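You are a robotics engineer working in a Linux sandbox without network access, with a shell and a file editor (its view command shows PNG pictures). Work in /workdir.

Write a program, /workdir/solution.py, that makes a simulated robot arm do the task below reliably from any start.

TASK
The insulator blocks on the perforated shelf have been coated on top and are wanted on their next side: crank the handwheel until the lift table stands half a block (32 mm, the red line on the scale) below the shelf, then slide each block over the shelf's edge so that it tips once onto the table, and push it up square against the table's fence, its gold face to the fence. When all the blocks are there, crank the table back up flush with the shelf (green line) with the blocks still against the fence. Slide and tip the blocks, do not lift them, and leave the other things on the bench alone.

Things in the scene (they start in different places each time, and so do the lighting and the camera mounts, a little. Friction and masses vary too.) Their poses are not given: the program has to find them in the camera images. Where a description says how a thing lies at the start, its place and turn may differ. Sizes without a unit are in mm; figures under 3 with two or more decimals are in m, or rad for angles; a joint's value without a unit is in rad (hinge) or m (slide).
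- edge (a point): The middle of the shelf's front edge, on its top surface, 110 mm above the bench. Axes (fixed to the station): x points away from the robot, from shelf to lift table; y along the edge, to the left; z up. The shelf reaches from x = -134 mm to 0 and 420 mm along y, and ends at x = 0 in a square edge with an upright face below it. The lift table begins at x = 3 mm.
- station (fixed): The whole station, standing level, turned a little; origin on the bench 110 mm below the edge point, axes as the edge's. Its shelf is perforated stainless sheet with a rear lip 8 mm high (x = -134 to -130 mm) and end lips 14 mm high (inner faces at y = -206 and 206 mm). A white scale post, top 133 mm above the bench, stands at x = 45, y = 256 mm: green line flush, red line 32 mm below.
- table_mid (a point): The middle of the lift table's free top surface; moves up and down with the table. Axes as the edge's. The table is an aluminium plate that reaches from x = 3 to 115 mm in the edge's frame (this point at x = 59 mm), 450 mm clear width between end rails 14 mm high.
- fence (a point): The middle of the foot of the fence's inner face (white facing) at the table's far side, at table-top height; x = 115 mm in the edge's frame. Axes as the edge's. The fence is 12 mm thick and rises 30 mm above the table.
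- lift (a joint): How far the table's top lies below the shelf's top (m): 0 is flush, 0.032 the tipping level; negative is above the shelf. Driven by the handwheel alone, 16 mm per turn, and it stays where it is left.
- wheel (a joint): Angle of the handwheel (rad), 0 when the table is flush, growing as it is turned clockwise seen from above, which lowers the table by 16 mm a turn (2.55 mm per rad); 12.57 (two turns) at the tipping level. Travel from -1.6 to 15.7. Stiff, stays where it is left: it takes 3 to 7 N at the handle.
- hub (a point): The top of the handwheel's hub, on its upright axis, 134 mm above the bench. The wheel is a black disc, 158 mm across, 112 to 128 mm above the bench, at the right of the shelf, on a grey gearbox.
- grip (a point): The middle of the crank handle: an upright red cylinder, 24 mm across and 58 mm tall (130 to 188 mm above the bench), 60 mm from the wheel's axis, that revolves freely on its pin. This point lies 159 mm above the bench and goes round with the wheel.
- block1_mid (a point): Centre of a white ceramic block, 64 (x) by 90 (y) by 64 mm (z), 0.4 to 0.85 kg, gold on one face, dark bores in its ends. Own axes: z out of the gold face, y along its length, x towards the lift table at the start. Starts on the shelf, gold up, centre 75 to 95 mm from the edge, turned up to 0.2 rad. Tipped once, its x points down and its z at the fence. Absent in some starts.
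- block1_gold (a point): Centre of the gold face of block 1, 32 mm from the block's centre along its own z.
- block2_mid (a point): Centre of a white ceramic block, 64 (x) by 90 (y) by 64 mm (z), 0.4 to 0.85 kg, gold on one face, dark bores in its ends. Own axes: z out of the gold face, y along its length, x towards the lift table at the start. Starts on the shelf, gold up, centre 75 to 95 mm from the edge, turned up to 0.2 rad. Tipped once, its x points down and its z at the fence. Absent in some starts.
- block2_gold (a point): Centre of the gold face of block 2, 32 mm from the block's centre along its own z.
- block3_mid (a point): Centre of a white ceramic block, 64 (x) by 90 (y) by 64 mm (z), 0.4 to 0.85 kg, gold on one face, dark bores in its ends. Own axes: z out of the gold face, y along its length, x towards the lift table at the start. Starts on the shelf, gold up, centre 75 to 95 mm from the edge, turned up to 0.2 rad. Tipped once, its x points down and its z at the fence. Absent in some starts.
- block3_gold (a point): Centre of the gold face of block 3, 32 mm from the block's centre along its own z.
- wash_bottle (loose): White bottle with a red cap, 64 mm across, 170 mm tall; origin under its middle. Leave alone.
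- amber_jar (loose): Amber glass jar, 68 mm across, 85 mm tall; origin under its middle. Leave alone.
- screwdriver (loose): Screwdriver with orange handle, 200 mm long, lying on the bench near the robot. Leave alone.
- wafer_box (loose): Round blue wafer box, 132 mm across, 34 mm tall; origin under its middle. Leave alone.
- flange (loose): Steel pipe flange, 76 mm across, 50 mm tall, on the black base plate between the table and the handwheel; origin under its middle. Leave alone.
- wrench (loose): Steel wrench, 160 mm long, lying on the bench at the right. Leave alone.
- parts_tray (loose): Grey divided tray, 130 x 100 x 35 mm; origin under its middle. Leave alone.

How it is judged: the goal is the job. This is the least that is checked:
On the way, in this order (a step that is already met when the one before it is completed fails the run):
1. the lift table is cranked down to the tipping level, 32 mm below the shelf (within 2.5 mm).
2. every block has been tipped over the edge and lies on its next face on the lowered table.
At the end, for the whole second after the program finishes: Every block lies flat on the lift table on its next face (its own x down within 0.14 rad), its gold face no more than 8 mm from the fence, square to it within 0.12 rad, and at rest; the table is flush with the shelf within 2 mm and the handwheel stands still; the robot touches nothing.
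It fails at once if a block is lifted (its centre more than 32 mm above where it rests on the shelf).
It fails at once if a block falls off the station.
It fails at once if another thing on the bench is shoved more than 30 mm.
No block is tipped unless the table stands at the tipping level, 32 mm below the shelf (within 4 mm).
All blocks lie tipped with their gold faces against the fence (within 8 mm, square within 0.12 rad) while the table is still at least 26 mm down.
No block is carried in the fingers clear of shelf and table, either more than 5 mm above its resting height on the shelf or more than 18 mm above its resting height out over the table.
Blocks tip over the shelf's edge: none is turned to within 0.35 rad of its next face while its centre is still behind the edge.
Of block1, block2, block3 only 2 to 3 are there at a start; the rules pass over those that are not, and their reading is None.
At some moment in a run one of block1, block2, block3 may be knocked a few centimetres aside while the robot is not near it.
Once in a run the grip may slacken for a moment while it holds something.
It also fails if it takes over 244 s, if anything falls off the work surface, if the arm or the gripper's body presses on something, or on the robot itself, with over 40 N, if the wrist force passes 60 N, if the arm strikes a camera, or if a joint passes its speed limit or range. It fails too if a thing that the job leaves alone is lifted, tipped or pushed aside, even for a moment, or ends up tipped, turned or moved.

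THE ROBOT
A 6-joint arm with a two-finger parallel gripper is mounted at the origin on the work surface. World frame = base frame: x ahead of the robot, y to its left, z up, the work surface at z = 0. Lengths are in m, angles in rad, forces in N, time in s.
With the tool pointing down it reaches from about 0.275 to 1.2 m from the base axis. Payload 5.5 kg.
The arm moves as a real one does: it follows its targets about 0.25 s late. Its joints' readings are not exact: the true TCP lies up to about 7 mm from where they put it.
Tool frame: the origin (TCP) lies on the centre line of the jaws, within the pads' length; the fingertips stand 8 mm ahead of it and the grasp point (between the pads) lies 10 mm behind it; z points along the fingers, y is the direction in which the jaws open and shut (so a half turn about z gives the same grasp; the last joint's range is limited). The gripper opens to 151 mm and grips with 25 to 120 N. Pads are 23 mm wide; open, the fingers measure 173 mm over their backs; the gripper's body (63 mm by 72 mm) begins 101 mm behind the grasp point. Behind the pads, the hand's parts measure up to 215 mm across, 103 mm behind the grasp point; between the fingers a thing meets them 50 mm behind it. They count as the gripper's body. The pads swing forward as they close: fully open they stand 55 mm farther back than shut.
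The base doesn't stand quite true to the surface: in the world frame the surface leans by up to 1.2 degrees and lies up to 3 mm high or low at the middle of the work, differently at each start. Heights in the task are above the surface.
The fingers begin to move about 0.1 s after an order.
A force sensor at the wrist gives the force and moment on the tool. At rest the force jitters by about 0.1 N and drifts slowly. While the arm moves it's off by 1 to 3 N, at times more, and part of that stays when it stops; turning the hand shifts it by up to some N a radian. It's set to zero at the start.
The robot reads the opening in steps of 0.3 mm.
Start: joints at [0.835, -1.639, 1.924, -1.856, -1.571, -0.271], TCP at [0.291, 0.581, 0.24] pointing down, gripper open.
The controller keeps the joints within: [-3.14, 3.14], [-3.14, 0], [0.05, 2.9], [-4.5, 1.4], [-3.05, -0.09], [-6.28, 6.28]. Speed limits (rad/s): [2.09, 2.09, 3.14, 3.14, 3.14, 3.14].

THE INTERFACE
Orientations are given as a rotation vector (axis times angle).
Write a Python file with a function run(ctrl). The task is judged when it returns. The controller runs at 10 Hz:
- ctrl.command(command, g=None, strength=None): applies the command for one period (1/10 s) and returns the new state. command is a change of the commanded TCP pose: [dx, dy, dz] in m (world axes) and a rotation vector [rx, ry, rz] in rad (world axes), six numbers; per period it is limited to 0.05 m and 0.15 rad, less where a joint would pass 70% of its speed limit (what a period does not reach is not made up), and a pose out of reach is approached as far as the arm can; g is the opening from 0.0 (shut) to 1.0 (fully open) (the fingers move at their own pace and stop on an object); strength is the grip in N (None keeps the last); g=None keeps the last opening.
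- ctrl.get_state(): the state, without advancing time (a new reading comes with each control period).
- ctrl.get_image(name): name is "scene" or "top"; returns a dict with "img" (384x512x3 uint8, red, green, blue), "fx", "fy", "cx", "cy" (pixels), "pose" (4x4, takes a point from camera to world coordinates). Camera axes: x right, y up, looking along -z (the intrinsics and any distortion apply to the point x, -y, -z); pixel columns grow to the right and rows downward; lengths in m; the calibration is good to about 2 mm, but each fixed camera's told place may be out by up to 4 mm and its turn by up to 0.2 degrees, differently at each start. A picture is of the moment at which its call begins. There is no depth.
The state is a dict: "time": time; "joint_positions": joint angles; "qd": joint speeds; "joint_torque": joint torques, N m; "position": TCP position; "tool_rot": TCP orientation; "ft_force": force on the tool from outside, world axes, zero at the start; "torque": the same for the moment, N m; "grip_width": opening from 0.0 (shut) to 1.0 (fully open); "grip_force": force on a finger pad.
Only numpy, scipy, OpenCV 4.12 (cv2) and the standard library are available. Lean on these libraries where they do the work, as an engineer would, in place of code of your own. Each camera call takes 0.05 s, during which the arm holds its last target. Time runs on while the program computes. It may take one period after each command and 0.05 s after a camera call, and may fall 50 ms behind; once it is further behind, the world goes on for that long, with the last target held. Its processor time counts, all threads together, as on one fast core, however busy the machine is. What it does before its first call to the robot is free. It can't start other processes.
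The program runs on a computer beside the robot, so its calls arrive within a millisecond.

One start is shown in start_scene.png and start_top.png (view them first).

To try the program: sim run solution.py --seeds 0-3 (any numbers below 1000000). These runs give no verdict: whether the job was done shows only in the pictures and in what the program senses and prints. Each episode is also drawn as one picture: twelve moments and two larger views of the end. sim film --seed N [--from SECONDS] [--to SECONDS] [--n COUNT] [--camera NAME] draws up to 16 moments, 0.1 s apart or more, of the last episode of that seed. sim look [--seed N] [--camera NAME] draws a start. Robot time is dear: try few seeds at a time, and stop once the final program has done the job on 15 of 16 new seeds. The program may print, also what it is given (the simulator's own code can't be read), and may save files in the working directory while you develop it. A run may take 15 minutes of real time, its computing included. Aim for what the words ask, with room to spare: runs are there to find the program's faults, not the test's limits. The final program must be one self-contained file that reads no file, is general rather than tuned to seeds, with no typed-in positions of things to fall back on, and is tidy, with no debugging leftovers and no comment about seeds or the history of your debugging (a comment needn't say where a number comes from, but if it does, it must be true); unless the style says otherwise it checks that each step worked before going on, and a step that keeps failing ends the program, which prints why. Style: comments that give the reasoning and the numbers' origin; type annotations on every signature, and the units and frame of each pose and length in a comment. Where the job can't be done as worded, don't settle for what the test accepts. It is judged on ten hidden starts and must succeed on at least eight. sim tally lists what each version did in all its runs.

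View /workdir/start_scene.png

View /workdir/start_top.png

```bash
cd /workdir; ls -la; sim --help; sim run --help; sim look --help; sim film --help; nproc; python3 -V; python3 -c "import scipy,numpy;print(scipy.__version__,numpy.__version__)"; pip list 2>/dev/null
```

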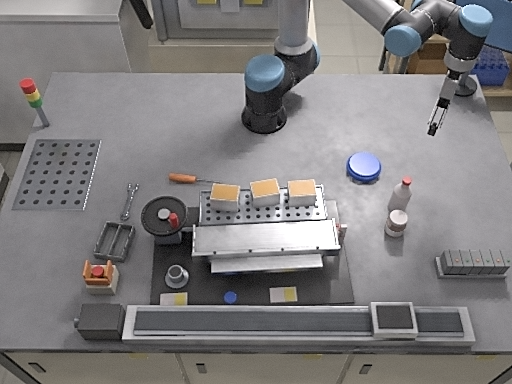

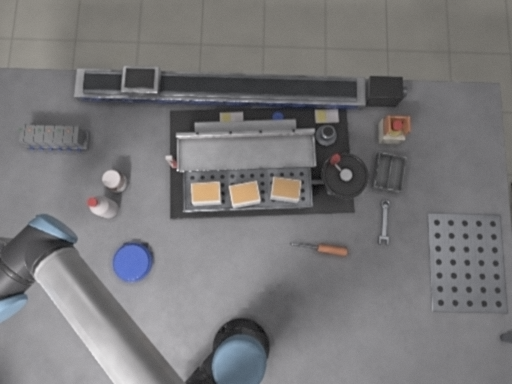

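```text
total 524
drwxr-xr-x  3 agent agent   4096 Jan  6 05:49 .
drwxr-xr-x 23 root  root    4096 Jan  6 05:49 ..
drwxr-xr-x  2 agent agent   4096 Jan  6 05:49 pics
-rw-r--r--  1 agent agent 282715 Jan  1  1970 start_scene.png
-rw-r--r--  1 agent agent 234619 Jan  1  1970 start_top.png
usage: sim [-h] {run,look,film,tally} ...

positional arguments:
  {run,look,film,tally}

options:
  -h, --help            show this help message and exit
usage: sim run [-h] [--seeds SEEDS] [--film] program

positional arguments:
  program

options:
  -h, --help     show this help message and exit
  --seeds SEEDS
  --film
usage: sim look [-h] [--seed SEED] [--camera CAMERA]

options:
  -h, --help       show this help message and exit
  --seed SEED
  --camera CAMERA
usage: sim film [-h] [--seed SEED] [--from START] [--to STOP] [--n N]
                [--camera CAMERA]

options:
  -h, --help       show this help message and exit
  --seed SEED
  --from START
  --to STOP
  --n N
  --camera CAMERA
4
Python 3.13.15
1.16.1 2.3.5
```

```bash
cd /workdir; mkdir -p data; cat > probe.py <<'E'
import numpy as np, pickle, os, time
def run(ctrl):
    s=ctrl.get_state()
    d={'s':s}
    for n in ('scene','top'):
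        d[n]=[ctrl.get_image(n) for _ in range(4)]
    k=len(os.listdir('data'))
    pickle.dump(d,open(f'data/p_{time.time():.3f}.pkl','wb'))
    print(s)
    for n in ('scene','top'):
        print({k:v for k,v in d[n][0].items() if k!='img'})
E
sim run probe.py --seeds 0-0; ls data pics; sim tally
```

```text
seed 0: ran (1.7 s)
  peaks (forces smoothed over 0.04 s; joint_speed as a share of its limit): {'wrist_N': 0.04, 'joint_speed': 0.0}
  printed:
    {'time': 0.0, 'joint_positions': array([ 0.83498642, -1.63870728,  1.92422605, -1.85629485, -1.57079994,
           -0.2710353 ]), 'qd': array([ 5.71106321e-04, -3.77456894e-04, -1.45999017e-03, -7.04540806e-04,
           -1.30439574e-03,  9.20262934e-05]), 'joint_torque': array([-3.95278368e-02, -4.12936735e+01, -4.69341741e+01, -4.50694050e+00,
           -3.04065635e-02,  9.87077747e-03]), 'position': array([0.29136723, 0.58103777, 0.23999742]), 'tool_rot': array([ 2.67332085e+00,  1.65012206e+00, -2.89615411e-05]), 'ft_force': array([0., 0., 0.]), 'torque': array([-3.72108151e-05, -5.23568056e-04,  3.16711762e-04]), 'grip_force': 0.0, 'grip_width': 0.9990716180371354}
    {'fx': 503.0008981419701, 'fy': 503.0008981419701, 'cx': 258.76021257268866, 'cy': 192.75912302462325, 'pose': array([[-0.03280612, -0.82594093,  0.56280133,  1.46437854],
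           [ 0.99933963, -0.03590903,  0.00555386, -0.01718972],
           [ 0.01562249,  0.56261187,  0.82657354,  1.5365049 ],
           [ 0.        ,  0.        ,  0.        ,  1.        ]])}
    {'fx': 425.8368902430521, 'fy': 425.8368902430521, 'cx': 259.4905529145111, 'cy': 191.27804913307872, 'pose': array([[-0.00588324,  0.9846002 , -0.17472215,  0.27538274],
           [-0.99993483, -0.00750202, -0.00860583, -0.05612392],
           [-0.00978407,  0.17466013,  0.98458017,  1.46603308],
           [ 0.        ,  0.        ,  0.        ,  1.        ]])}
1 run
data:
p_1799214590.940.pkl

pics:
version 1, probe.py: 1 runs, on seeds 0; peak wrist force 0 N, highest fall 0 mm, largest shift of a thing to be left alone 0 mm
The program as it stands hasn't run.
```

```bash
cd /workdir; sim run probe.py --seeds 1-9 | grep -E "^seed"; i=0; for f in $(ls data/p_*); do mv $f data/s$i.pkl; i=$((i+1)); done; ls data pics
cat > view.py <<'E'
import pickle,cv2,numpy as np
def warp(c,z,x0=0.35,x1=1.0,y0=-0.55,y1=0.5,res=0.001,img=None):
    xs=np.arange(x1,x0,-res); ys=np.arange(y1,y0,-res)
    X,Y=np.meshgrid(xs,ys,indexing='ij')
    P=np.stack([X,Y,np.full_like(X,z)],-1)
    T=c['pose']; q=(P-T[:3,3])@T[:3,:3]
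    u=c['fx']*q[...,0]/-q[...,2]+c['cx']; v=c['fy']*-q[...,1]/-q[...,2]+c['cy']
    return cv2.remap(c['img'] if img is None else img,u.astype('f4'),v.astype('f4'),cv2.INTER_CUBIC)
if __name__=='__main__':
    d=pickle.load(open('data/s0.pkl','rb'))
    a=[]
    for n in('top','scene'):
        m=np.mean([c['img'] for c in d[n]],0).astype('u1')
        print(np.std([c['img'].astype(float) for c in d[n]],0).mean())
        r=m[70:250,130:420] if n=='top' else m[150:330,110:400]
        a.append(cv2.resize(r,None,fx=5,fy=5,interpolation=cv2.INTER_CUBIC))
        cv2.imwrite(f'z_{n}.png',a[-1][...,::-1])
    t=[warp(pickle.load(open(f'data/s{i}.pkl','rb'))['top'][0],0.11,res=0.002) for i in range(10)]+[np.zeros((325,525,3),'u1')]*2
    t=[cv2.resize(x,(525,325)) for x in t]
    cv2.imwrite('all.png',np.vstack([np.hstack(t[i:i+3]) for i in range(0,12,3)])[...,::-1])
E
python3 view.py
```

View /workdir/z_top.png

View /workdir/z_scene.png

View /workdir/all.png

```text
seed 1: ran (1.7 s)
seed 2: ran (1.7 s)
seed 3: ran (1.7 s)
seed 4: ran (1.7 s)
seed 5: ran (1.7 s)
seed 6: ran (1.7 s)
seed 7: ran (1.7 s)
seed 8: ran (1.7 s)
seed 9: ran (1.7 s)
data:
s0.pkl
s1.pkl
s2.pkl
s3.pkl
s4.pkl
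s5.pkl
s6.pkl
s7.pkl
s8.pkl
s9.pkl

pics:
1.1779518852445454
1.677691884628841
```

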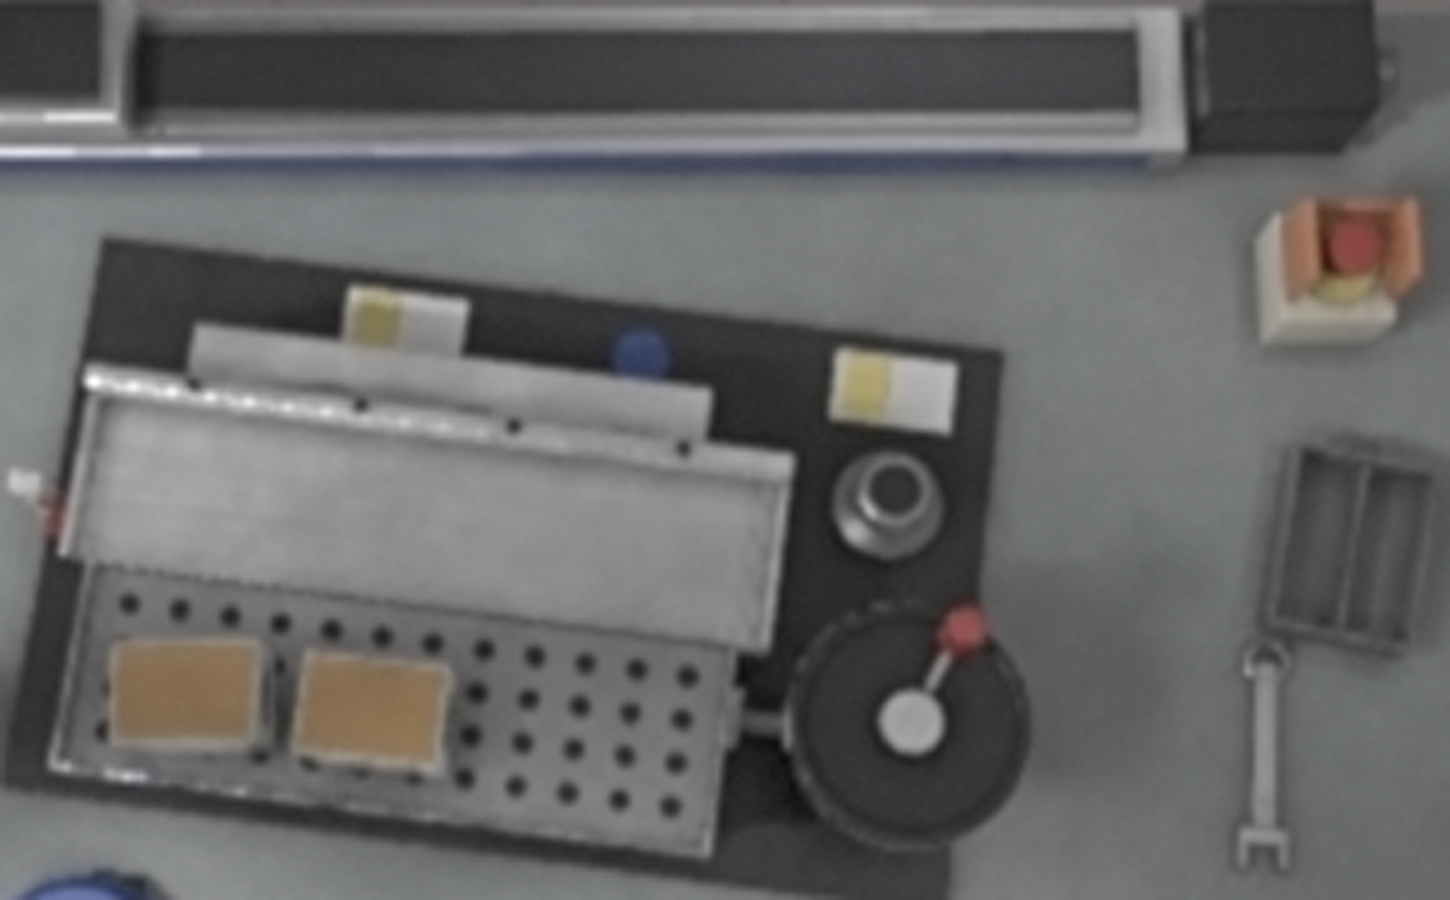

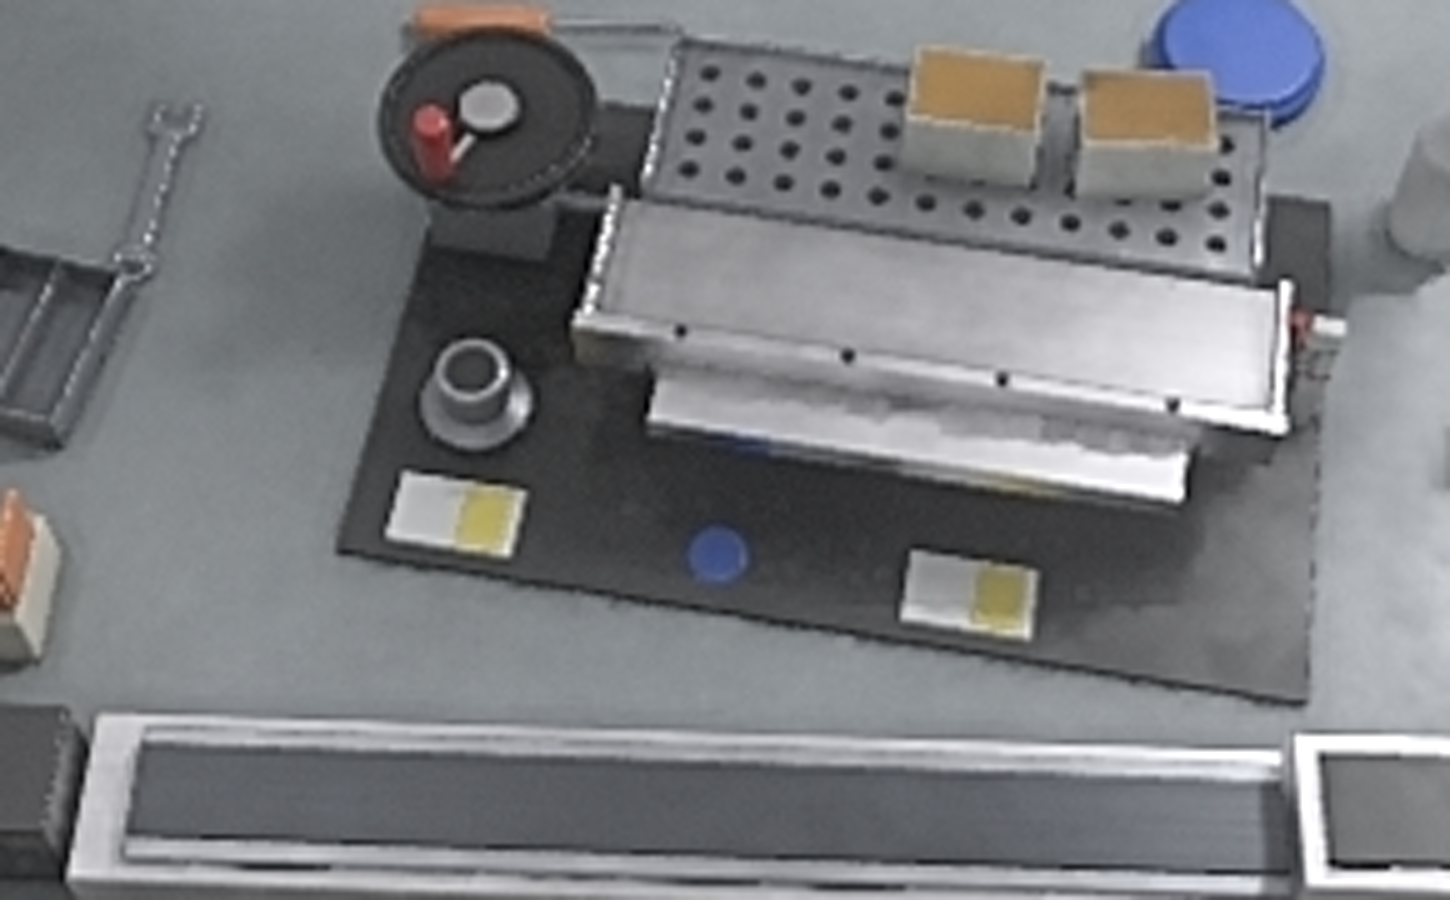

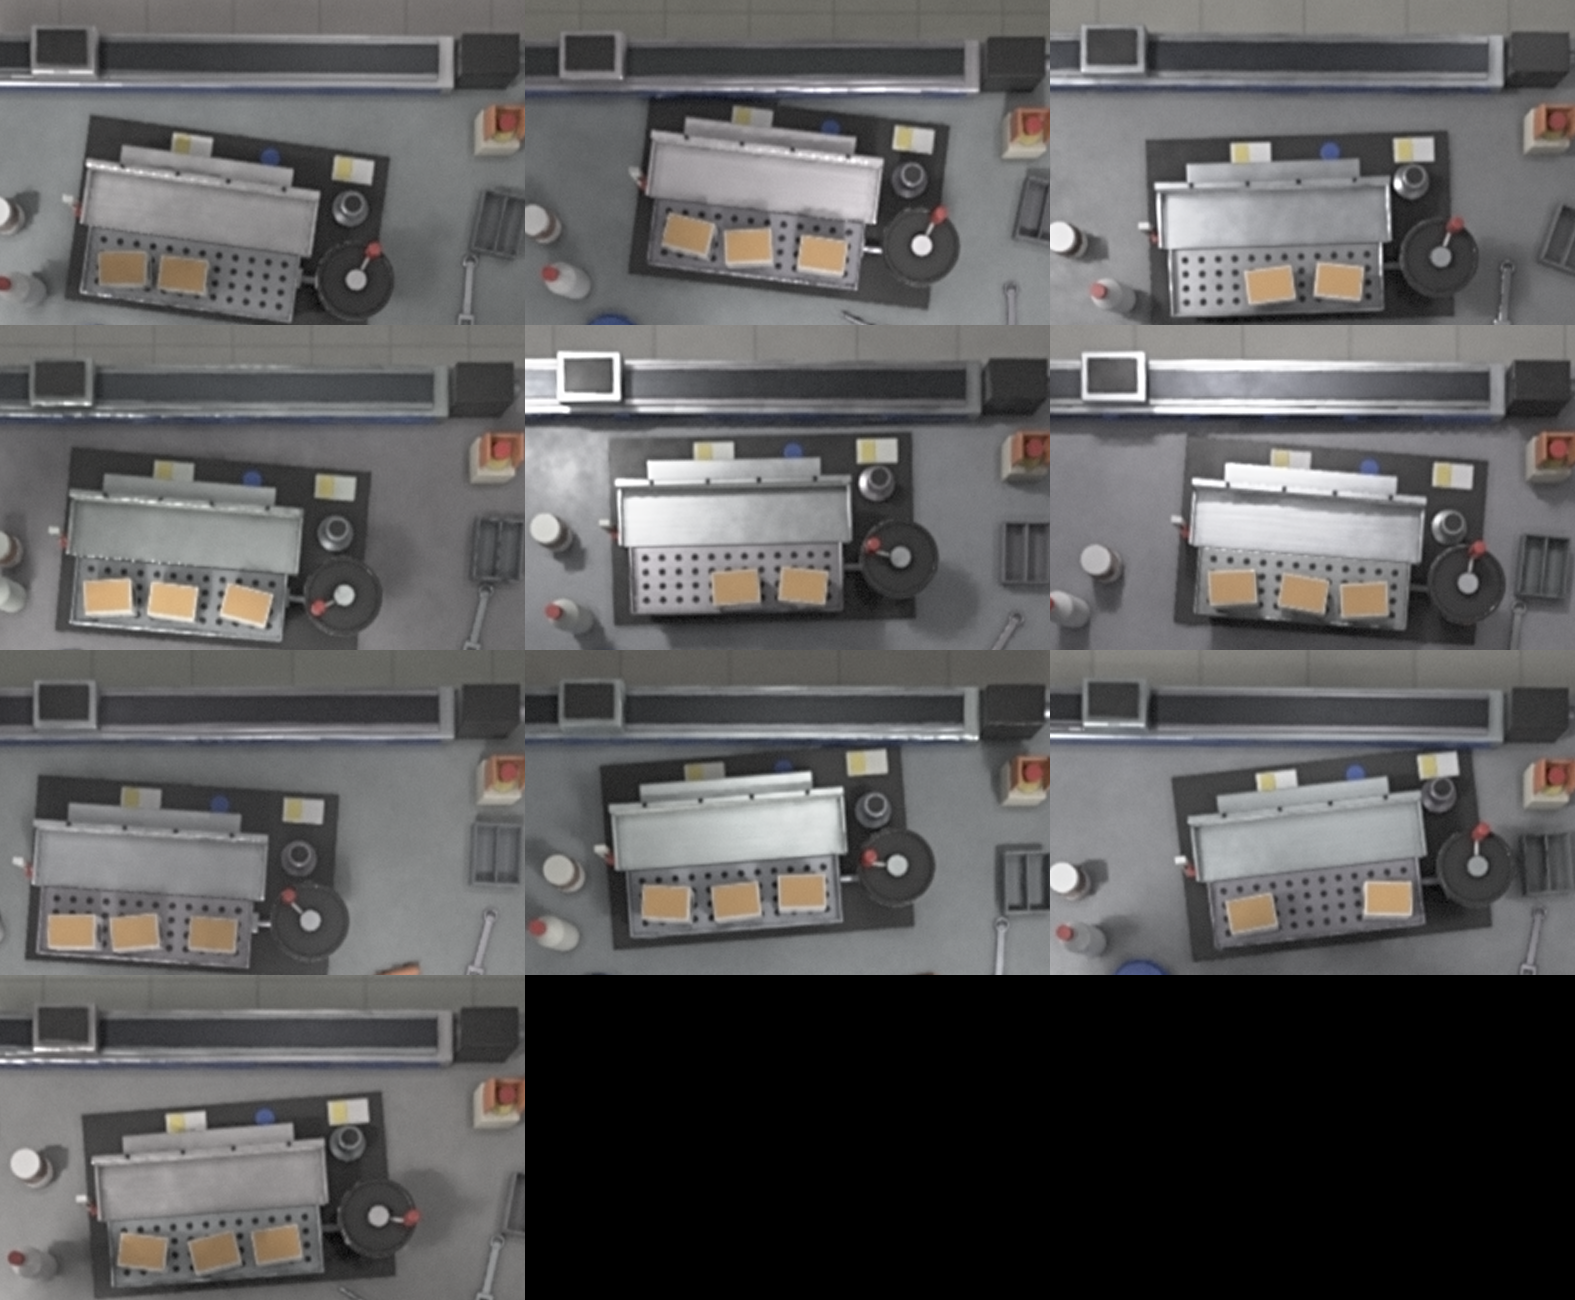

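```bash
cd /workdir; cat > geo.py <<'E'
import pickle,cv2,numpy as np
from scipy import ndimage as ni
from scipy.optimize import least_squares
from scipy.spatial.transform import Rotation as R
def proj(c,P,T=None):
    T=c['pose'] if T is None else T
    q=(P-T[:3,3])@T[:3,:3]
    return np.stack([c['fx']*q[...,0]/-q[...,2]+c['cx'],c['fy']*q[...,1]/q[...,2]+c['cy']],-1)
def back(c,uv,z,T=None):
    T=c['pose'] if T is None else T
    d=np.stack([(uv[...,0]-c['cx'])/c['fx'],-(uv[...,1]-c['cy'])/c['fy'],-np.ones(uv.shape[:-1])],-1)@T[:3,:3].T
    return T[:3,3]+d*((z-T[2,3])/d[...,2])[...,None]
def blobs(img,s,thr):
    g=np.log(img.mean(2)+10)
    xx=ni.gaussian_filter(g,s,order=(0,2));yy=ni.gaussian_filter(g,s,order=(2,0));xy=ni.gaussian_filter(g,s,order=(1,1))
    r=((xx+yy)/2-np.sqrt(((xx-yy)/2)**2+xy**2))*s*s
    L=xx+yy
    m=(r==ni.maximum_filter(r,5))&(r>thr); m[:3]=m[-3:]=0;m[:,:3]=m[:,-3:]=0
    v,u=np.nonzero(m)
    du=(L[v,u-1]-L[v,u+1])/(2*(L[v,u-1]+L[v,u+1]-2*L[v,u])); dv=(L[v-1,u]-L[v+1,u])/(2*(L[v-1,u]+L[v+1,u]-2*L[v,u]))
    return np.c_[u+du,v+dv],r[v,u]
def load(i):
    d=pickle.load(open(f'data/s{i}.pkl','rb'))
    return {n:dict(d[n][0],img=np.mean([c['img'] for c in d[n]],0)) for n in('top','scene')}
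if __name__=='__main__':
    d=load(2)
    np.set_printoptions(precision=1,suppress=True,linewidth=200)
    for n in d:
        uv,r=blobs(d[n]['img'],1.4,0.03)
        P=back(d[n],uv,0.11)*1000
        m=(P[:,0]>340)&(P[:,0]<700)&(abs(P[:,1]+10)<230)
        o=np.c_[P[m,:2],r[m]*100]; print(n);print(o[np.lexsort((o[:,1],np.round(o[:,0]/14)))])
E
python3 geo.py
```

```text
top
[[ 370.6 -100.5    3.2]
 [ 369.7  -76.5    3.8]
 [ 363.8   79.4    7.8]
 [ 363.7  106.2    6.3]
 [ 362.5  131.6    8.6]
 [ 362.7  157.2    8.5]
 [ 361.4  182.3    5.6]
 [ 361.8  202.2    4.7]
 [ 371.4 -124.4    3.2]
 [ 374.7  -52.2    3.3]
 [ 397.9  161.3   22.8]
 [ 397.   194.3   26.9]
 [ 407.9 -135.2   20.4]
 [ 400.3  -36.4    9.6]
 [ 403.6   -3.4   20.7]
 [ 399.1  128.4   24.3]
 [ 415.4 -198.2    3.4]
 [ 426.2  162.3   25.6]
 [ 425.2  195.5   23.9]
 [ 438.8 -205.2    3.8]
 [ 436.4 -134.2   21.3]
 [ 431.7   -2.5   19. ]
 [ 427.   129.    23.3]
 [ 442.6  -32.8    3. ]
 [ 454.5  163.2   25.9]
 [ 452.8  196.4   25.3]
 [ 456.2 -194.9    9.5]
 [ 457.  -171.3   14.8]
 [ 463.9 -134.3   16.2]
 [ 459.1   -1.8   15.4]
 [ 463.5   98.9    4. ]
 [ 455.7  130.3   22.7]
 [ 482.  -170.    19.9]
 [ 482.5  164.5   26.1]
 [ 481.2  197.7   26. ]
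 [ 494.9 -192.6    5. ]
 [ 483.2 -189.8   17.9]
 [ 492.4 -133.1   19. ]
 [ 490.8 -100.5   18.6]
 [ 489.7  -67.2   19.8]
 [ 488.2  -34.1   21. ]
 [ 487.9   -1.3   20.1]
 [ 486.9   31.6   18.1]
 [ 485.6   64.9   18.5]
 [ 484.4   97.7   20.5]
 [ 483.3  131.2   24.2]
 [ 508.1 -170.4   18.8]
 [ 513.8 -150.3    5.4]
 [ 621.5 -216.     5.7]
 [ 616.3 -186.8    8. ]
 [ 624.  -163.     9. ]
 [ 634.   105.8   11. ]
 [ 629.8  217.9   11.5]
 [ 644.  -235.3    6.6]
 [ 639.8 -223.9    8.1]
 [ 642.1 -108.1    9.7]
 [ 637.9    3.8   17.7]
 [ 656.6 -231.6    4.9]
 [ 655.9 -221.4    6.4]
 [ 653.1 -189.9    7.5]
 [ 654.3 -125.4   12.6]
 [ 688.9  -83.8    6.6]
 [ 686.7  -34.1    6.4]
 [ 686.    51.8   15. ]
 [ 683.5  146.2   14.7]]
scene
[[ 374.  -223.4    3.3]
 [ 382.6 -150.7   10.1]
 [ 381.2 -126.2   23.1]
 [ 374.8  -14.8   17.3]
 [ 372.9    7.2   14.7]
 [ 371.5  119.5    8. ]
 [ 393.2  133.    22.8]
 [ 391.7  165.6   22.9]
 [ 390.1  198.8   21. ]
 [ 405.6 -129.4   45.7]
 [ 399.8    1.2   30.7]
 [ 418.2   17.1    7.6]
 [ 420.6  133.9   20.3]
 [ 419.   166.6   21.8]
 [ 417.7  199.6   22.7]
 [ 438.4 -236.2    3.7]
 [ 432.1 -218.     3.2]
 [ 433.5 -128.6   35. ]
 [ 427.4    2.4   35.1]
 [ 440.8   16.8    3.9]
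 [ 442.1 -227.9    9.8]
 [ 454.3 -187.9   13.3]
 [ 454.3 -163.5   19.3]
 [ 442.6  -23.5    4.5]
 [ 454.2    2.7   22.1]
 [ 454.5   68.2   22.5]
 [ 450.7  101.9   24. ]
 [ 449.   134.7   23.3]
 [ 447.4  168.    21. ]
 [ 445.3  201.1   27.7]
 [ 461.8 -128.2   30.6]
 [ 461.   -96.    27.1]
 [ 461.9  -63.3   13.5]
 [ 456.7   36.6    9.5]
 [ 481.5   37.    27.1]
 [ 479.9   69.6   24.7]
 [ 478.4  102.7   27.9]
 [ 476.7  135.5   23. ]
 [ 475.1  168.6   23.1]
 [ 473.9  201.7   23.7]
 [ 489.3 -127.3   31.8]
 [ 487.3  -94.8   31.2]
 [ 485.8  -62.    30.9]
 [ 484.4  -28.7   30.9]
 [ 483.3    4.    26.8]
 [ 518.3 -197.7   14. ]
 [ 519.  -182.7   22.1]
 [ 515.  -163.1   26.9]
 [ 541.9 -234.4    5.5]
 [ 548.1 -179.7   17.7]
 [ 554.4 -208.3   22.2]
 [ 584.1 -176.     4.6]
 [ 596.  -185.9    8.1]
 [ 606.2 -179.1    6.3]
 [ 606.2  109.8   27.2]
 [ 615.7 -102.8   26.5]
 [ 611.     7.8   34.2]
 [ 636.7 -193.5    3.2]
 [ 635.5 -176.8   17.6]
 [ 632.  -139.4    8.9]
 [ 661.5 -117.3   27.8]
 [ 660.8  135.9    3.1]
 [ 665.7 -219.4    3.7]
 [ 671.1 -148.4    4.5]
 [ 672.9 -116.4    5.5]
 [ 666.5  -77.3   13.8]
 [ 691.2 -209.7   12.3]
 [ 685.8 -115.6    4.5]
 [ 680.3  178.9    5.4]
 [ 699.6 -226.7    9.4]
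 [ 694.9  -78.9    3.7]
 [ 697.1   21.2    3. ]
 [ 697.2   36.5    4.7]
 [ 696.8   75.2    8.1]]
```

```bash
cd /workdir; cat > geo2.py <<'E'
from geo import *
from scipy.spatial import cKDTree
import time
H=np.array([[-0.022-0.028*i,0.033*(j-5.5),0] for i in range(4) for j in range(12)])
def coarse(c):
    uv,r=blobs(c['img'],1.4,0.12); P=back(c,uv,0.11)[:,:2]
    m=(P[:,0]>.25)&(P[:,0]<.9)&(abs(P[:,1])<.5); P=P[m]
    t=cKDTree(P); best=(0,)
    for a in np.arange(-.3,.3,.015):
        h=H[:,:2]@np.array([[np.cos(a),np.sin(a)],[-np.sin(a),np.cos(a)]])
        for k in (0,5,11):
            o=P-h[k]; dd=t.query((o[:,None]+h).reshape(-1,2))[0].reshape(len(o),-1)
            s=np.clip(1-(dd/.006)**2,0,1)@np.r_[np.full(12,2),np.ones(36)]; i=s.argmax()
            if s[i]>best[0]: best=(s[i],a,o[i])
    return best
def TT(x):
    T=np.eye(4);T[:3,:3]=R.from_rotvec(x[3:]).as_matrix();T[:3,3]=x[:3];return T
def campose(c,x):
    T=c['pose'].copy();T[:3,:3]=R.from_rotvec(x[3:]).as_matrix()@T[:3,:3];T[:3,3]+=x[:3];return T
def fit(d):
    obs={}
    for n in d:
        s,a,o=coarse(d[n]); x0=np.r_[o,.11,0,0,a]; T=TT(x0)
        uv,r=blobs(d[n]['img'],1.4,0.12)
        dd,j=cKDTree(uv).query(proj(d[n],H@T[:3,:3].T+T[:3,3])); m=dd<1.5
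        obs[n]=(H[m],uv[j[m]]); print(n,round(s,1),o.round(3),round(a,3),m.sum(),end=' | ')
    def f(x):
        T=TT(x[:6]);r=[]
        for k,n in enumerate(d):
            e=x[6+6*k:12+6*k]
            r+=[((proj(d[n],obs[n][0]@T[:3,:3].T+T[:3,3],campose(d[n],e))-obs[n][1])/.12).ravel(),e/np.r_[[.002]*3,[.002]*3]]
        r.append([(x[2]-.11)/.003,x[3]/.012,x[4]/.012])
        return np.concatenate(r)
    s=least_squares(f,np.r_[x0,np.zeros(12)],loss='soft_l1',f_scale=2,x_scale=.001)
    print('med',np.median(abs(s.fun))*.12,(s.x*1000).round(1))
    T=TT(s.x[:6])
    return {n:dict(d[n],pose=np.linalg.inv(T)@campose(d[n],s.x[6+6*k:12+6*k])) for k,n in enumerate(d)}
def tri(cs,uvs,p0):
    s=least_squares(lambda p:np.concatenate([proj(c,p)-u for c,u in zip(cs,uvs)]),p0);return s.x,abs(s.fun).max()
if __name__=='__main__':
    np.set_printoptions(precision=3,suppress=True,linewidth=220)
    out=[fit(load(i)) for i in range(10)]
    pickle.dump(out,open('data/fits.pkl','wb'))
    from view import warp
    for n in('top','scene'):
        m=np.mean([warp(o[n],0,-.2,.3,-.45,.3,.0005,img=o[n]['img'].astype('f4')) for o in out],0)
        m=np.clip(m,0,255).astype('u1')
        for x in(0,-.134,-.13,.115): m[int(round((.3-x)/.0005)),::8]=(0,255,0)
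        for y in(0,-.206,.206): m[::8,int(round((.3-y)/.0005))]=(0,255,0)
        cv2.imwrite(f'z_{n}.png',m[...,::-1])
    for o in out:
        r=[]
        for y in(-.15,-.05,.05,.15):
            p0=np.array([.121,y,.027]);uvs=[]
            for n in o:
                uv,_=blobs(o[n]['img'],1.1,0.06);uvs.append(uv[np.linalg.norm(uv-proj(o[n],p0),axis=1).argmin()])
            p,e=tri(o.values(),uvs,p0);r+=[*(p*1000),e]
        print(np.round(r,1))
E
python3 geo2.py
```

View /workdir/z_top.png

View /workdir/z_scene.png

```text
top 38.5 [0.518 0.109] -0.135 27 | scene 41.2 [0.501 0.11 ] -0.135 32 | med 0.0430026917546229 [ 515.5  108.4  115.5   12.6    2.8 -137.2   -0.9   -0.2    0.     0.1    0.9   -0.5    0.9    0.2   -2.1   -0.6   -3.8    0.3]
top 32.3 [0.579 0.031] -0.12 21 | scene 37.2 [0.576 0.033] -0.12 26 | med 0.0737280690523221 [ 582.1   33.   111.5   -2.4    5.5 -118.2    0.5    0.4    2.     1.    -1.4    2.8   -0.5   -0.4   -3.1   -0.8   -1.8   -2.1]
top 41.2 [0.508 0.049] 0.03 30 | scene 44.7 [0.503 0.054] 0.045 34 | med 0.04899106815156529 [501.9  51.1 108.9  17.7  -4.   34.9  -1.5   0.5  -1.7   1.    3.2   0.1   1.5  -0.5   2.4  -1.5  -0.1   0.5]
top 32.5 [0.519 0.136] -0.09 22 | scene 34.8 [0.526 0.13 ] -0.09 25 | med 0.08898063452639438 [522.7 134.1 107.8  -0.3  14.8 -84.1   0.7  -1.    1.   -0.9  -1.5   0.   -0.7   1.   -0.1   1.1   0.7  -1.2]
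top 41.5 [0.56  0.079] 0.03 31 | scene 49.3 [0.562 0.081] 0.03 39 | med 0.04805601241073987 [559.8  80.2 111.2   3.2 -23.5  25.5  -0.    0.7  -1.    0.1   0.1   2.    0.   -0.7   0.5  -0.3   1.2  -1. ]
top 32.4 [ 0.541 -0.009] -0.075 21 | scene 40.1 [ 0.536 -0.006] -0.075 30 | med 0.05719127721800987 [539.1  -7.9 111.9  10.8  -5.6 -76.1  -0.4   0.1  -0.4   1.    0.6   0.2   0.4  -0.1  -0.4  -1.4  -0.7  -0. ]
top 31.9 [0.514 0.204] -0.075 21 | scene 39.3 [0.516 0.206] -0.06 29 | med 0.07148506063234095 [517.5 204.6 111.7   3.   10.8 -68.1   1.   -0.3   0.7   0.5  -1.8   0.   -1.    0.3  -1.5  -0.7  -0.1  -0.5]
top 33.0 [0.574 0.087] 0.075 22 | scene 38.5 [0.582 0.087] 0.075 29 | med 0.06921732909336242 [577.1  87.3 110.   -2.8   8.7  78.2   0.7   0.1  -0.5  -0.   -1.3   0.6  -0.7  -0.1   0.5   0.1   1.7  -0.4]
top 40.3 [ 0.561 -0.024] 0.12 29 | scene 45.7 [ 0.561 -0.026] 0.135 35 | med 0.047286971069070205 [560.8 -24.6 109.7  18.2   7.4 121.4  -0.4  -0.3  -0.3  -0.6   0.1   1.5   0.4   0.3   0.4   0.2   0.2  -1.9]
top 34.1 [0.525 0.074] 0.075 23 | scene 38.7 [0.52  0.077] 0.075 28 | med 0.061681492813306704 [521.7  76.  107.9  -2.5  11.4  76.   -1.3   0.3   0.2   1.1   1.4   0.5   1.3  -0.3   0.7  -0.9  -1.1  -0.1]
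[ 121.1 -159.8   23.8    0.   121.4  -50.1   24.     0.   122.5   49.8   24.2    0.1  122.   158.9   23.1    0.2]
[ 122.5 -159.9   24.1    0.2  122.6  -49.8   23.8    0.2  122.4   50.    23.1    0.   121.5  159.9   22.4    0.1]
[ 121.9 -159.9   25.     0.1  121.5  -50.2   23.7    0.1  121.    50.1   23.1    0.   120.8  160.2   22.7    0. ]
[ 121.9 -160.7   31.     0.1  121.9  -50.4   29.9    0.1  123.2   50.    29.4    0.1  121.9  159.7   27.3    0.1]
[ 120.3 -159.9   27.3    0.   120.4  -50.4   27.3    0.1  120.2   50.    25.6    0.   127.9  162.7   41.7    2. ]
[ 120.1 -160.4   24.1    0.2  120.6  -50.4   23.8    0.1  120.5   49.    24.5    0.1  121.3  160.7   25.8    0.5]
[ 122.1 -160.2   26.1    0.1  122.4  -50.4   27.1    0.   122.1   50.1   27.     0.   121.5  159.9   26.5    0.1]
[ 121.8 -159.6   29.2    0.1  121.6  -50.    28.8    0.1  121.4   50.    28.7    0.   121.5  159.8   27.9    0.1]
[ 120.6 -159.7   24.3    0.2  120.9  -49.8   24.5    0.1  120.9   50.5   24.6    0.1  121.3  159.9   24.7    0. ]
[ 121.5 -160.1   20.5    0.   121.5  -50.    20.6    0.   121.8   50.    20.1    0.   121.2  159.7   20.2    0. ]
```

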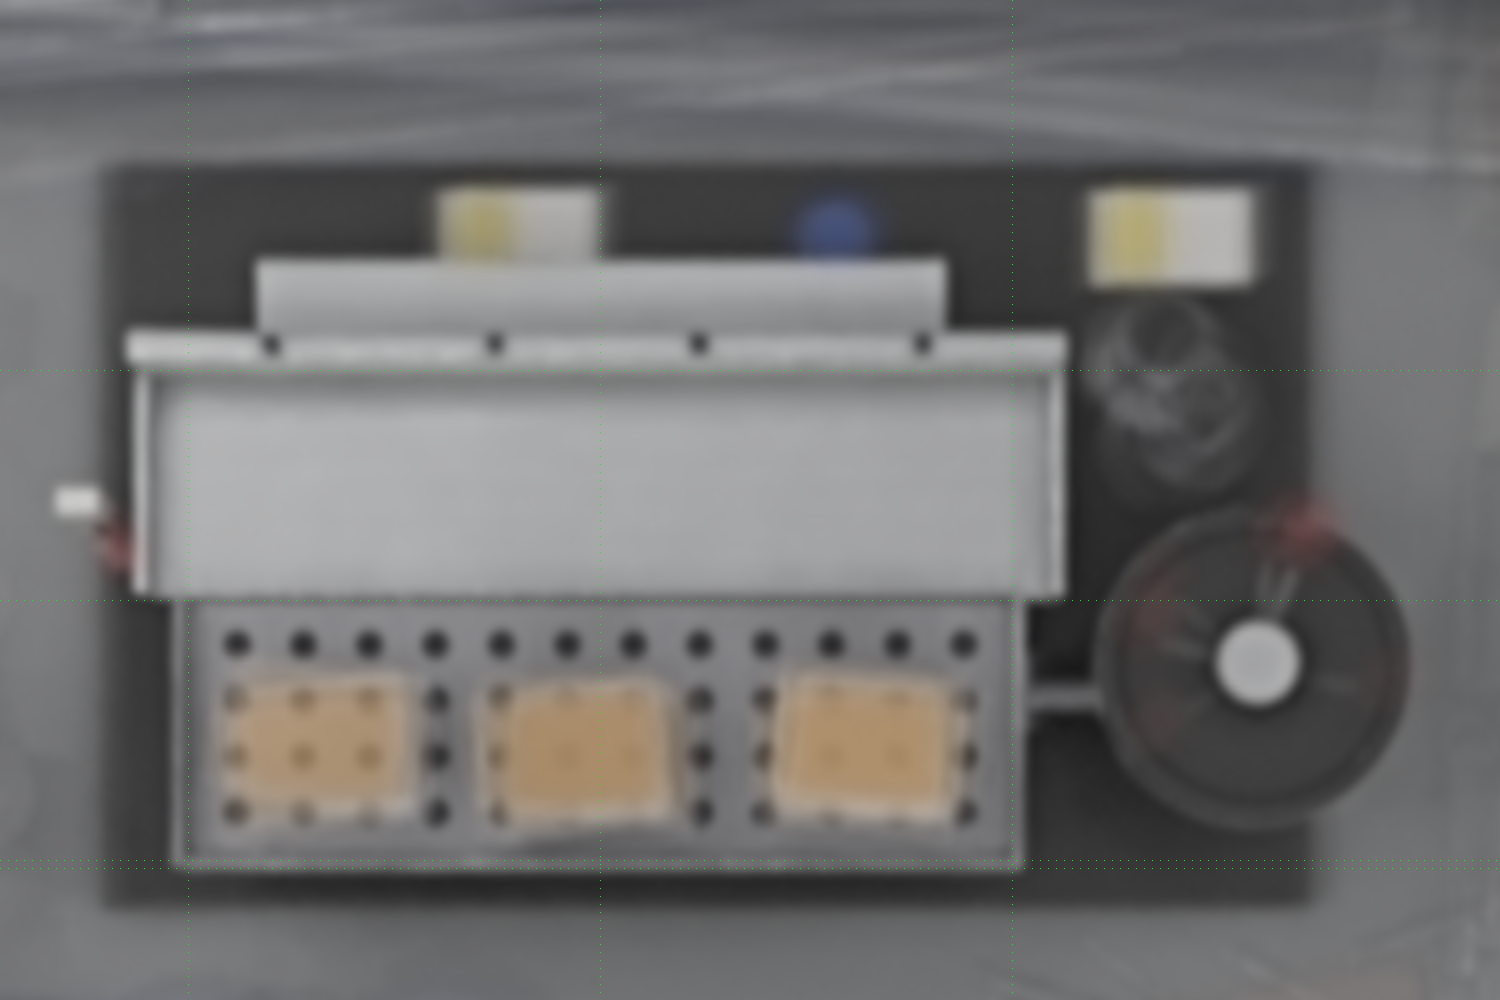

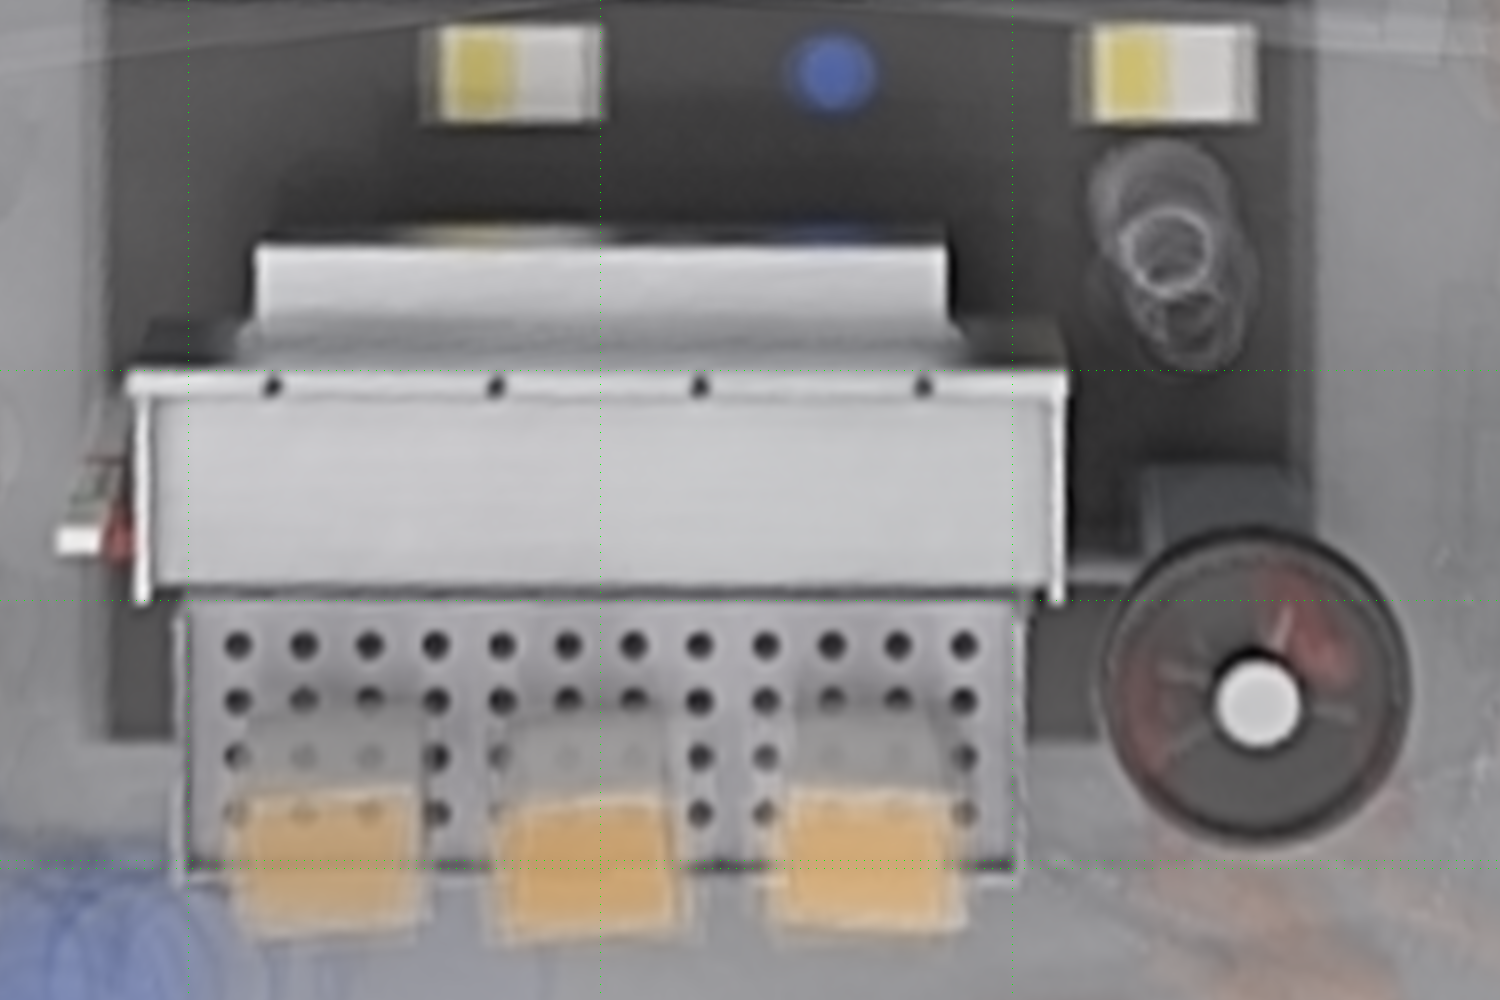

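```bash
cd /workdir; cat > geo3.py <<'E'
from geo2 import *
from view import warp
np.set_printoptions(precision=1,suppress=True,linewidth=220)
out=pickle.load(open('data/fits.pkl','rb'))
tiles=[]
for o in out:
    uvs=[];hs=[]
    for n,c in o.items():
        im=c['img']; V,U=np.mgrid[:384,:512]; UV=np.stack([U,V],-1).astype(float)
        P=back(c,UV,.024); m=np.hypot(P[...,0]+.04,P[...,1]+.322)<.028
        g=im.min(2); lo,hi=np.percentile(g[m],[10,85]); w=np.clip((g-lo)/(hi-lo)*2-.6,0,1)*m
        uvs.append((UV*w[...,None]).sum((0,1))/w.sum())
        P=back(c,UV,.049); m=np.hypot(P[...,0]+.04,P[...,1]+.322)<.1
        red=(im[...,0]-im[...,1:].max(2))/(im[...,0]+10); w=np.clip((red-.2)/.15,0,1)*m
        hs.append((P*w[...,None]).sum((0,1))/w.sum())
    p,e=tri(o.values(),uvs,np.array([-.04,-.32,.024]))
    print(p*1000,round(e,2),[np.array([np.hypot(*(h-p)[:2])*1000,np.degrees(np.arctan2((h-p)[1],(h-p)[0]))]) for h in hs])
    c=o['scene']; w=warp(c,.064,-.16,.02,-.25,.25,.001,img=c['img'].astype('f4'))
    gold=(w[...,0]-w[...,2])/(w.sum(2)/3+10)
    tiles.append(np.hstack([np.clip(w,0,255),np.repeat(np.clip(gold*300,0,255)[...,None],3,2)]))
cv2.imwrite('all.png',np.vstack(tiles).astype('u1')[...,::-1])
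E
python3 geo3.py
```

View /workdir/all.png

```text
[ -35.3 -324.8   23. ] 0.03 [array([ 60.5, -20.6]), array([ 32.9, -39.2])]
[ -35.  -325.    24.1] 0.09 [array([ 61.4, -20.1]), array([ 24. , 164.4])]
[ -34.8 -324.9   24.6] 0.02 [array([ 61.1, -24.5]), array([ 53.1, -24.1])]
[ -36.  -324.6   24.1] 0.37 [array([ 57.7, 121.6]), array([ 45.1, 149.2])]
[ -34.7 -324.2   23.7] 0.08 [array([58.4, 72. ]), array([58.9, 77.6])]
[ -34.5 -324.7   23.9] 0.06 [array([61.8, -7.8]), array([8.3, 6.7])]
[ -34.8 -325.6   24.7] 0.1 [array([62.1, 46.9]), array([60.5, 48.1])]
[ -34.7 -324.6   24. ] 0.03 [array([60.6, 76.7]), array([59.8, 79.6])]
[ -35.3 -324.5   23.6] 0.14 [array([60.1, -6.5]), array([58. , -6.1])]
[ -34.9 -324.9   24.3] 0.03 [array([  59.9, -101.9]), array([  56.2, -133.7])]
```

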